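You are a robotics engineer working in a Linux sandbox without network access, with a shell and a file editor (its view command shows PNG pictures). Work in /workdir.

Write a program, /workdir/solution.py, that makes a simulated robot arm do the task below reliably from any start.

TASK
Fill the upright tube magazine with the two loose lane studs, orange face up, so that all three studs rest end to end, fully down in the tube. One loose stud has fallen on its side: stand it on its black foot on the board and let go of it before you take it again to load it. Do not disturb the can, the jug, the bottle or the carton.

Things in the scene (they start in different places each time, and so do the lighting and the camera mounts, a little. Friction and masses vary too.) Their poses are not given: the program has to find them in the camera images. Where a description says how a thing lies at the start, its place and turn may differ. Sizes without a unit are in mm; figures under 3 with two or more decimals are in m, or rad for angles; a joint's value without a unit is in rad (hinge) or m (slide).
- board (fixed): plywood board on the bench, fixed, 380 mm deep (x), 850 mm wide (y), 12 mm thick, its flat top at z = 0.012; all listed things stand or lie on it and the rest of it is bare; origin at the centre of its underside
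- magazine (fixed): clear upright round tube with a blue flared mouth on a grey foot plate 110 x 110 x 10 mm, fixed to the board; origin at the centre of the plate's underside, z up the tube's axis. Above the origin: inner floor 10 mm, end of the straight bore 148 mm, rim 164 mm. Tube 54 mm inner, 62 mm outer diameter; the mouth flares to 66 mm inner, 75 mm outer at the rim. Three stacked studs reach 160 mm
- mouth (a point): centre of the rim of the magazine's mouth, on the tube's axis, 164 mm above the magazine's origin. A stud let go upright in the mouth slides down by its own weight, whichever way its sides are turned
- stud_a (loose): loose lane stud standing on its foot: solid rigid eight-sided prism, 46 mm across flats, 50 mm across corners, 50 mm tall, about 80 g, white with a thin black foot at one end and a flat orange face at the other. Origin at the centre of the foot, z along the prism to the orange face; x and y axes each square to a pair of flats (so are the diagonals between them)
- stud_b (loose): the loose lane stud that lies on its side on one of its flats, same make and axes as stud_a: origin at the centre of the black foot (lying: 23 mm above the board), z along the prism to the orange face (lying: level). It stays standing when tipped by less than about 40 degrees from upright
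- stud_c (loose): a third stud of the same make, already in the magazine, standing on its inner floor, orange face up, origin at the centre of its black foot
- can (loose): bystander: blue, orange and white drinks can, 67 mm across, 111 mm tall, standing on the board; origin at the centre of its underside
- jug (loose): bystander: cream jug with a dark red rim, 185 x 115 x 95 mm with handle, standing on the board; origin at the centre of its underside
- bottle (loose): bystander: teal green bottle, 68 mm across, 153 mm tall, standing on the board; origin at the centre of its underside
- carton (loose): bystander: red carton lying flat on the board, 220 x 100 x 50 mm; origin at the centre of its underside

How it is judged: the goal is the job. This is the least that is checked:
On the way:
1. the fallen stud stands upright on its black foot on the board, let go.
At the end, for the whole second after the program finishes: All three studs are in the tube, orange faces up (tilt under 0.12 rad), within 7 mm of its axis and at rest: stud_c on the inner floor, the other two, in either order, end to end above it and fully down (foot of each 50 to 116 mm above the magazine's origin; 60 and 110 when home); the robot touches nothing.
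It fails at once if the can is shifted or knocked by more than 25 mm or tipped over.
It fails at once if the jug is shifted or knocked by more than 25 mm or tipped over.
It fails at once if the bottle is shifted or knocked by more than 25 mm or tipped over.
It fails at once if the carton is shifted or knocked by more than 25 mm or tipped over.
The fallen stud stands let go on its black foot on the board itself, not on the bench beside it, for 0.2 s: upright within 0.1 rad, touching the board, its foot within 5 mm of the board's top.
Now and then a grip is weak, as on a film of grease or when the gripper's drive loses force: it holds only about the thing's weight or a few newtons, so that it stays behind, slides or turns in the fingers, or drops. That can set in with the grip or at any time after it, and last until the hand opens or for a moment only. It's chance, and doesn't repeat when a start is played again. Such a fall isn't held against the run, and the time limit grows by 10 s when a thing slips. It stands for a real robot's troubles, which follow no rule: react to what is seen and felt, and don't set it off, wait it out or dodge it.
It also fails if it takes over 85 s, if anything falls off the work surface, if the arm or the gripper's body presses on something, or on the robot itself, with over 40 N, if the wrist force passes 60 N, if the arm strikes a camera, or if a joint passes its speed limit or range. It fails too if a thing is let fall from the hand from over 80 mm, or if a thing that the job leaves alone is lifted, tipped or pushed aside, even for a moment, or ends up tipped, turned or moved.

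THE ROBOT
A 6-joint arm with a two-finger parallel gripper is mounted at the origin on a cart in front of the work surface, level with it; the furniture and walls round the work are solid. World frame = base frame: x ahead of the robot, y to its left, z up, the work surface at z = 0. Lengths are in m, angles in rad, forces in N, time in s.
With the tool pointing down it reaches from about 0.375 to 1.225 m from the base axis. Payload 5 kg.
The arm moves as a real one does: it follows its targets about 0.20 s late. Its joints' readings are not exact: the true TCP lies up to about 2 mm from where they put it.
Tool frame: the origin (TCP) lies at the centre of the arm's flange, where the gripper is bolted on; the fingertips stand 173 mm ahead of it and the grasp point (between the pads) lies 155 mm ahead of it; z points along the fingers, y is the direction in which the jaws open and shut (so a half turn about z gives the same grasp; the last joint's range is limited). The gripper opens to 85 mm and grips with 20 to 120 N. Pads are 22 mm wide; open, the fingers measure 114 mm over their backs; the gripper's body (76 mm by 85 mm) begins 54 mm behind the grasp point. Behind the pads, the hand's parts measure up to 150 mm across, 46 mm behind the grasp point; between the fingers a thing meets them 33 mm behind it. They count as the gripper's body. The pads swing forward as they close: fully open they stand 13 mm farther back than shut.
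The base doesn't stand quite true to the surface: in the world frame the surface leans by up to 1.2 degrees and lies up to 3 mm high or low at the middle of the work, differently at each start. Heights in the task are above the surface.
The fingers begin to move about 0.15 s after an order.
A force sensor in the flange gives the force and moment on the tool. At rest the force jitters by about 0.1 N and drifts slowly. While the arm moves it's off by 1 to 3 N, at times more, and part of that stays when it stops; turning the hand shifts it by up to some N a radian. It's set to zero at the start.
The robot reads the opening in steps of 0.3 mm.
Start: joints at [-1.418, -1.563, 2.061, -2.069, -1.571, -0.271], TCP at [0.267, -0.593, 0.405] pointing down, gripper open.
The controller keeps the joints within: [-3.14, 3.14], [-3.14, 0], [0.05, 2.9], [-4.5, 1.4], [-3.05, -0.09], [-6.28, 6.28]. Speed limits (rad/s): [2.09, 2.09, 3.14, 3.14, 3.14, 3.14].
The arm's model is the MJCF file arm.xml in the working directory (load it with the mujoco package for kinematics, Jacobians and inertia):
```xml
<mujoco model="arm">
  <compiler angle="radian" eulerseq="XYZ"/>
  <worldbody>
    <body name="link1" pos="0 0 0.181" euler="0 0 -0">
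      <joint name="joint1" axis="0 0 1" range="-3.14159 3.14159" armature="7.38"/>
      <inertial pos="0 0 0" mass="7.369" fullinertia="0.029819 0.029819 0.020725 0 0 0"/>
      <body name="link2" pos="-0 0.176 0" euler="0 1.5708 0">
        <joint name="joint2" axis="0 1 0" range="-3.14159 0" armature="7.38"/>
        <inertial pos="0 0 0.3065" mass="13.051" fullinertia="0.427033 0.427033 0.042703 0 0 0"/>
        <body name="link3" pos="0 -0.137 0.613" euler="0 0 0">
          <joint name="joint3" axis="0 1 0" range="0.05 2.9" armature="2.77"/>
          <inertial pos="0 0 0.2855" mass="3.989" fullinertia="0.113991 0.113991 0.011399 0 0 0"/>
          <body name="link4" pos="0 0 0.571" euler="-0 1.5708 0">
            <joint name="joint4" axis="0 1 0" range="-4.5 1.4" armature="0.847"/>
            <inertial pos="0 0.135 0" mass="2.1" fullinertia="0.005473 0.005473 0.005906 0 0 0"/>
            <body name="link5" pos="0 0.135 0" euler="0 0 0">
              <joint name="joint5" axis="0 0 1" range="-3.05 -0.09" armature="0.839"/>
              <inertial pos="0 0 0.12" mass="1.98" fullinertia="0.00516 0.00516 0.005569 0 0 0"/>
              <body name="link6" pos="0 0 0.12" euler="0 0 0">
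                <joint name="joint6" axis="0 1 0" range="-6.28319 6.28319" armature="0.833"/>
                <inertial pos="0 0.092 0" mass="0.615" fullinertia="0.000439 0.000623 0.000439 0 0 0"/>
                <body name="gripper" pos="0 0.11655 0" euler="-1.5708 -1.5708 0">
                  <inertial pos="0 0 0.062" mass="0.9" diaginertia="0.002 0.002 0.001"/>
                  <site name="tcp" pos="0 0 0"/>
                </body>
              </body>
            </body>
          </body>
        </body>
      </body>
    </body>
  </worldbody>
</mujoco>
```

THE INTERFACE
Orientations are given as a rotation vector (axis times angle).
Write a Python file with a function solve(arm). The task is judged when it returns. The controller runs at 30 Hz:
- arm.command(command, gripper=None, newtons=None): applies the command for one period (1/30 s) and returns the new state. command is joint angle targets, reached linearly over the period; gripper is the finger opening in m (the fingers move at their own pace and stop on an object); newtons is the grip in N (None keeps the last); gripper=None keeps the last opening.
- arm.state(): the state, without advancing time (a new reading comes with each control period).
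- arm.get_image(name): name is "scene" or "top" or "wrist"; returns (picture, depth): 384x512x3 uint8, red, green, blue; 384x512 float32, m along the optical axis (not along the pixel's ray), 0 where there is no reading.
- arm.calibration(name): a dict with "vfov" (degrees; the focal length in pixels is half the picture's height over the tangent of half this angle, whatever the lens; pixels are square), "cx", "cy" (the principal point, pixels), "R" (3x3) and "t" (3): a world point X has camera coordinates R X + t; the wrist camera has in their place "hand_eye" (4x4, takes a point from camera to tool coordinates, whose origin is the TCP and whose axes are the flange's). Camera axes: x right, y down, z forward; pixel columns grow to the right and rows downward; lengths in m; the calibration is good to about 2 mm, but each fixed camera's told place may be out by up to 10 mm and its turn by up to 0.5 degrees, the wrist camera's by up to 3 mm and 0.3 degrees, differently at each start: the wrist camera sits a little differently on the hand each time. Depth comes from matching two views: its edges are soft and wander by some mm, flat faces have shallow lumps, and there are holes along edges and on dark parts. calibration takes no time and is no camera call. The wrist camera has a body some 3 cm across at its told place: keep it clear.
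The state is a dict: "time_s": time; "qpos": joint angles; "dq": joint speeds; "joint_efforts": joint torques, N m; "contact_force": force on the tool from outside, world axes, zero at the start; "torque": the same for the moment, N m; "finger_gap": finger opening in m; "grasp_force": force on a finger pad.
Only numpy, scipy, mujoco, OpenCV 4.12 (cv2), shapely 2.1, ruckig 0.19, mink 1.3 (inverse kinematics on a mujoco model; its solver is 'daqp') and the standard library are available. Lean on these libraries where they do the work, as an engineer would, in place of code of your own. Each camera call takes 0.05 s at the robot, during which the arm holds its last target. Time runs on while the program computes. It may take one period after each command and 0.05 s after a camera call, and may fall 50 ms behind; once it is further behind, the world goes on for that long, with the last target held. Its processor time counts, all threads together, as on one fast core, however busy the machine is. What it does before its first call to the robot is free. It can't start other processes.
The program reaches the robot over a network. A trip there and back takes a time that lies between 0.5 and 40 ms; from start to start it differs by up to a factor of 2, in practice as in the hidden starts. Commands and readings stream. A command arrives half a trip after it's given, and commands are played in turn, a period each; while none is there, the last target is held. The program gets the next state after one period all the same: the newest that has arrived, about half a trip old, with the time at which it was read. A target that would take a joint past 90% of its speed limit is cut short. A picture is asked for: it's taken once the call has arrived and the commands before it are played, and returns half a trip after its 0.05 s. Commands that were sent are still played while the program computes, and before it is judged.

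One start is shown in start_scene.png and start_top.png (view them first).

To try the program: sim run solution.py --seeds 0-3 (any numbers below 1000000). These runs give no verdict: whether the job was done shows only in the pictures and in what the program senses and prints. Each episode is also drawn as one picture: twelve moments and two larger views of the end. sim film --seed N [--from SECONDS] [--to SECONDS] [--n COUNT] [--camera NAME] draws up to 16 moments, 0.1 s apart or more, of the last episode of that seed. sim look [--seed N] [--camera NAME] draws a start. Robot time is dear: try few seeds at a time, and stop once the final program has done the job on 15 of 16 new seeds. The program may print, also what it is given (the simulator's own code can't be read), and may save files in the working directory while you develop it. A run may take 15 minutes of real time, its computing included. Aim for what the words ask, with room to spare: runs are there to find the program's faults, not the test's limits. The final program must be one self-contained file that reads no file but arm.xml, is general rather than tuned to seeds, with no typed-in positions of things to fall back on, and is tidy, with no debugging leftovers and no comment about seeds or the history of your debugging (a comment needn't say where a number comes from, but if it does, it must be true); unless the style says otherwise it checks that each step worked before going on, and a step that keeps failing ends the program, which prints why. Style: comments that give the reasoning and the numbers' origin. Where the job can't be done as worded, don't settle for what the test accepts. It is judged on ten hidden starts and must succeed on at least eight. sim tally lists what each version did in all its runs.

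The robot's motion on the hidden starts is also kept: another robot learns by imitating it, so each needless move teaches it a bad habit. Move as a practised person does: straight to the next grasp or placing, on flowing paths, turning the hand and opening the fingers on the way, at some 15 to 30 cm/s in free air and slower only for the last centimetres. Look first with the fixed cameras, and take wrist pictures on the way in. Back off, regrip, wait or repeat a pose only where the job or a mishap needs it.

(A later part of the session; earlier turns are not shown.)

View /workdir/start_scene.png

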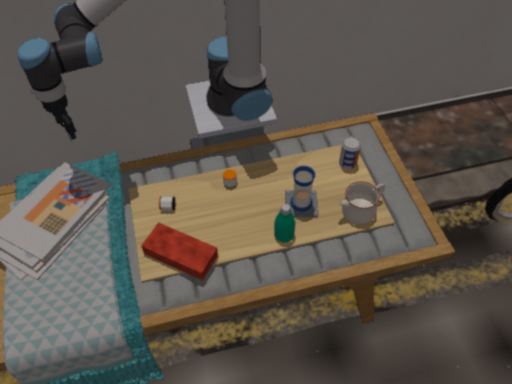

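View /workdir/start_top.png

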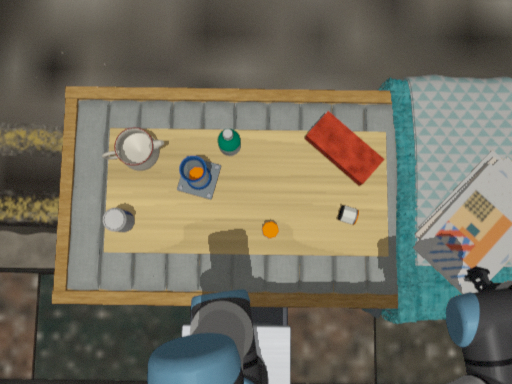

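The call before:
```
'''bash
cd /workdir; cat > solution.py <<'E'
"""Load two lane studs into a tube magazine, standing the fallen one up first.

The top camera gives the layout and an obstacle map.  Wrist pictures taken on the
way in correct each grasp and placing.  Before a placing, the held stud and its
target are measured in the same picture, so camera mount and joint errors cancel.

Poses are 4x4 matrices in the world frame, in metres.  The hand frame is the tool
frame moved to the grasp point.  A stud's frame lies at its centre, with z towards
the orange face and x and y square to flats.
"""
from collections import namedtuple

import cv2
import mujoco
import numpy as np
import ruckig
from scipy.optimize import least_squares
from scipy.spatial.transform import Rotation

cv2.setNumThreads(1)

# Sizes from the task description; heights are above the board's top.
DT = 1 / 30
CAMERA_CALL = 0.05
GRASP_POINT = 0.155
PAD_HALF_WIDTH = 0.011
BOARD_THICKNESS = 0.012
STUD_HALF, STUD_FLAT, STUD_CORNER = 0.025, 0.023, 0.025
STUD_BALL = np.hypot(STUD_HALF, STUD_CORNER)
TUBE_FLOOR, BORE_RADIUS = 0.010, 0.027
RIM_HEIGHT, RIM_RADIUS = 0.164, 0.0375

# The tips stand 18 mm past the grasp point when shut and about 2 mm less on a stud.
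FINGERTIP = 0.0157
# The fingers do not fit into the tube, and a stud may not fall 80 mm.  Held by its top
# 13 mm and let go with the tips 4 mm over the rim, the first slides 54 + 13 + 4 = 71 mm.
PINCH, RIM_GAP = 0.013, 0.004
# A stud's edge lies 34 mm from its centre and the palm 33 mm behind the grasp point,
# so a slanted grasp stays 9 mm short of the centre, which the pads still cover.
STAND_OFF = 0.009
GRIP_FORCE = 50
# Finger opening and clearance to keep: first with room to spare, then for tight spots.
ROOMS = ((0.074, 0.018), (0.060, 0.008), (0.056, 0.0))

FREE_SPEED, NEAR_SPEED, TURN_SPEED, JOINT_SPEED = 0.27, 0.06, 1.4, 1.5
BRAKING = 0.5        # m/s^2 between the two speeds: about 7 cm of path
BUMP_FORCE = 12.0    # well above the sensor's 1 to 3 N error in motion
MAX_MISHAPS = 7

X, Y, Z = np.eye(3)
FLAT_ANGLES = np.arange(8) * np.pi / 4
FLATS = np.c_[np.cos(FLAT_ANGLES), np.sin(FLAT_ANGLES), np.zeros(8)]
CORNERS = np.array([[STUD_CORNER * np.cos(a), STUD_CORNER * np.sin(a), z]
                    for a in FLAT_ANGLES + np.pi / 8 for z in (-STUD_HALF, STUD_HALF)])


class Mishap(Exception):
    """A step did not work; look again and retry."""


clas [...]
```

```text
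7 0.18 [636.98 107.92 181.86] (([498.9 ,  50.45,  39.47]), ([-0.02, -0.02,  1.  ]), (-136.3)) (([ 426.2 , -327.24,   29.94]), ([ 0.21, -0.98, -0.01]), (-78.1)) [3.36 1.7 ]
7 0.16 [637.06 107.95 181.64] (([500.56,  51.03,  39.51]), ([-0.02, -0.02,  1.  ]), (-131.7)) (([ 427.35, -325.46,   29.88]), ([ 0.18, -0.98, -0.01]), (-79.5)) [3.77 1.83]
6 0.15 [487.2  177.76 183.86] (([ 472.25, -215.53,   45.43]), ([0.01, 0.  , 1.  ]), (4.5)) (([441.11, -93.16,  43.71]), ([ 0.62, -0.79, -0.01]), (-51.7)) [3.32 2.21]
6 0.16 [484.97 179.86 184.15] (([ 472.96, -214.9 ,   45.37]), ([0.01, 0.  , 1.  ]), (0.9)) (([441.96, -93.33,  43.75]), ([-0.61,  0.79,  0.01]), (127.5)) [3.18 2.22]
5 0.15 [534.9   78.54 169.39] (([ 588.37, -203.09,   25.39]), ([-0.  , -0.02,  1.  ]), (-91.6)) (([520.13, -85.67,  25.44]), ([ 0.46, -0.89, -0.02]), (-62.7)) [3.07 1.93]
5 0.13 [534.92  78.5  169.59] (([ 587.58, -203.72,   26.16]), ([-0.  , -0.02,  1.  ]), (-95.0)) (([519.21, -84.43,  25.96]), ([ 0.45, -0.9 , -0.01]), (-63.6)) [3.09 2.17]
4 0.11 [534.47 158.01 170.28] (([ 435.26, -192.4 ,   32.34]), ([-0.03, -1.  ,  0.  ]), (-91.8)) (([414.91, -88.67,  34.37]), ([0.02, 0.  , 1.  ]), (10.4)) [2.05 3.73]
4 0.11 [534.45 158.03 170.14] (([ 434.  , -192.79,   32.15]), ([ 0.01, -1.  ,  0.  ]), (-89.7)) (([412.88, -90.81,  34.17]), ([0.02, 0.  , 1.  ]), (11.0)) [1.85 3.5 ]
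3 0.11 [519.22 163.67 180.  ] (([477.6 , -39.95,  38.26]), ([ 0.69, -0.72,  0.01]), (-46.4)) (([ 402.46, -167.62,   39.06]), ([-0.02, -0.  ,  1.  ]), (-178.1)) [2.06 2.89]
3 0.12 [519.26 163.66 179.93] (([478.66, -39.7 ,  38.32]), ([ 0.7 , -0.71,  0.01]), (-45.6)) (([ 400.51, -167.91,   39.  ]), ([-0.02,  0.  ,  1.  ]), (177.5)) [1.96 3.04]
2 0.19 [596.64 103.68 179.05] (([553.38, -57.78,  35.3 ]), ([ 0.46, -0.89, -0.01]), (-62.9)) (([ 555.  , -145.09,   35.95]), ([-0.  , -0.02,  1.  ]), (-107.7)) [1.74 3.28]
2 0.17 [596.6  103.68 179.31] (([553.28, -58.56,  35.38]), ([ 0.48, -0.88, -0.01]), (-61.3)) (([ 555.03, -144.03,   35.97]), ([-0.  , -0.02,  1.  ]), (-106.1)) [1.86 3.2 ]
1 0.16 [558.22 171.19 170.48] (([503.21,   7.96,  31.8 ]), ([ 0.02, -0.  ,  1.  ]), (-13.1)) (([ 491.2 , -334.78,   28.36]), ([-0.19, -0.98, -0.  ]), (-100.8)) [3.28 1.87]
1 0.16 [558.11 171.26 170.49] (([504.06,   7.8 ,  31.75]), ([ 0.02, -0.  ,  1.  ]), (-13.3)) (([ 492.64, -335.55,   28.47]), ([-0.13, -0.99, -0.  ]), (-97.3)) [3.39 1.83]
0 0.15 [526.67 226.34 183.17] (([ 460.64, -198.84,   38.83]), ([ 0.  , -0.01,  1.  ]), (-85.9)) (([429.17,  -5.17,  39.32]), ([-0.62, -0.79, -0.01]), (-128.1)) [3.09 2.25]
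0 0.15 [526.65 226.48 182.91] (([ 461.19, -198.64,   39.04]), ([ 0.  , -0.01,  1.  ]), (-84.5)) (([428.22,  -3.9 ,  39.34]), ([-0.57, -0.82, -0.01]), (-125.1)) [2.87 2.03]
mov (([ 456.99, -200.24,   40.05]), ([ 0.  , -0.01,  1.  ]), (-74.5), (15.9)) 0.48950627305823274 [29.68  7.82  7.95]
    nosnap (([ 457.62, -198.59,   40.07]), ([ 0.  , -0.01,  1.  ]), (-74.5), (14.4))
    B None []
mov (([ 457.3 , -199.4 ,   39.61]), ([-0.  , -0.01,  1.  ]), (-106.2), (15.9)) 0.47588295778574746 [13.74  7.27  6.97]
    nosnap (([ 456.91, -198.24,   39.62]), ([-0.  , -0.01,  1.  ]), (-106.2), (15.1))
    B None []
mov (([ 457.6 , -197.65,   39.08]), ([-0.01, -0.01,  1.  ]), (-118.8), (15.8)) 0.46063213140694226 [11.08  8.01  7.6 ]
    nosnap (([ 457.36, -197.34,   39.08]), ([-0.01, -0.01,  1.  ]), (-118.8), (14.2))
    B None []
a100 (([ 457.1 , -198.31,   39.  ]), ([-0.01, -0.02,  1.  ]), (-105.5), (16.1)) 0.5351253941213931 [8.86 7.85 7.69]
    nosnap (([ 455.09, -200.67,   38.94]), ([-0.01, -0.02,  1.  ]), (-105.5), (14.5))
    B None []
mov (([ 457.12, -198.51,   37.89]), ([-0.  , -0.01,  1.  ]), (-99.6), (15.4)) 0.4858132661669482 [9.69 7.6  6.65]
    nosnap (([ 456.62, -197.82,   37.9 ]), ([-0.  , -0.01,  1.  ]), (-99.6), (16.1))
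    B None []
a40 (([ 457.18, -198.91,   38.78]), ([-0.  , -0.02,  1.  ]), (-105.7), (16.6)) 0.46797409753214386 [9.48 8.28 8.82]
    nosnap (([ 456.61, -198.34,   38.79]), ([-0.  , -0.02,  1.  ]), (-105.7), (6.3))
    B None []
a0 (([ 457.31, -199.41,   38.49]), ([-0.  , -0.02,  1.  ]), (-90.0), (16.0)) 0.38675667164864097 [10.34  8.11  9.3 ]
    nosnap (([ 456.43, -198.67,   38.5 ]), ([-0.  , -0.02,  1.  ]), (-90.0), (15.9))
    B (([425.15,  -8.77,  41.01]), ([-0.62, -0.79, -0.01]), (-128.2), (41.2)) [0.54 0.54 1.84 2.86 2.   0.54 0.54 0.54 0.54 0.59]
held (([ 459.84, -197.21,   38.51]), ([-0.  , -0.02,  1.  ]), (-95.1), (14.5)) 0.3971467106556288 [10.77  8.05  9.59]
    nosnap (([ 458.85, -196.41,   38.52]), ([-0.  , -0.02,  1.  ]), (-95.1), (14.1))
    B None []
mov (([497.34,  31.22, 245.  ]), ([-0.  , -0.02,  1.  ]), (-101.1), (14.0)) 0.40116367172463135 [11.03  6.67  8.75]
    nosnap (([496.02,  31.93, 245.  ]), ([-0.  , -0.02,  1.  ]), (-101.1), (14.4))
    B (([424.76,  -7.4 ,  39.09]), ([-0.62, -0.78, -0.02]), (-128.5), (6.4)) [2.75 0.5  0.75 0.75 0.75 2.75 0.49 0.49 0.49 0.59]
mov (([511.89, 124.57, 245.74]), ([-0.  , -0.01,  1.  ]), (-103.6), (14.4)) 0.4166950493917319 [12.22  7.    8.34]
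    nosnap (([510.69, 125.4 , 245.74]), ([-0.  , -0.01,  1.  ]), (-103.6), (14.1))
    B (([424.81,  -6.5 ,  38.49]), ([-0.64, -0.77, -0.01]), (-129.9), (5.1)) [4.48 0.81 3.3  1.66 1.65 0.68 0.52 0.52 0.52 0.52]
    M [519.96 226.43 183.66] 0.009347645000000071 [157.36 162.22 163.65]
mov (([521.45, 186.82, 246.14]), ([-0.  , -0.02,  1.  ]), (-100.6), (14.0)) 0.38940421633579053 [13.55  8.58  9.35]
    nosnap (([520.23, 187.56, 246.15]), ([-0.  , -0.02,  1.  ]), (-100.6), (14.2))
    B (([424.78,  -4.8 ,  37.99]), ([-0.63, -0.78, -0.02]), (-128.7), (7.8)) [4.57 0.52 3.46 2.25 4.08 0.56 0.52 0.52 0.52 0.52]
    M [520.13 227.64 183.26] 0.007435744000000355 [159.19 162.98 163.91]
m40 (([528.49, 231.74, 246.4 ]), ([-0.  , -0.02,  1.  ]), (-99.1), (33.8)) 0.4112127413233077 [11.39  6.33  8.53]
    nosnap (([527.01, 232.62, 246.41]), ([-0.  , -0.02,  1.  ]), (-99.1), (13.7))
    B (([423.95,  -6.2 ,  37.8 ]), ([-0.61, -0.79, -0.01]), (-127.7), (7.3)) [4.45 0.51 3.27 4.23 4.26 0.51 0.51 0.51 0.51 0.51]
    M [522.19 230.04 183.14] 0.010704102000000049 [161.03 163.2  163.89]
m12 (([528.64, 231.81, 218.51]), ([-0.01, -0.01,  1.  ]), (-109.1), (35.4)) 0.3903584335198323 [9.27 7.74 9.33]
    nosnap (([527.18, 232.77, 218.52]), ([-0.01, -0.01,  1.  ]), (-109.1), (13.8))
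    B (([424.57,  -6.4 ,  41.44]), ([-0.61, -0.79, -0.03]), (-127.6), (7.4)) [3.98 0.57 3.9  4.5  4.38 0.58 0.57 0.57 0.57 0.57]
    M None 0.01153995799999974 [161.62 163.44 163.98]
```

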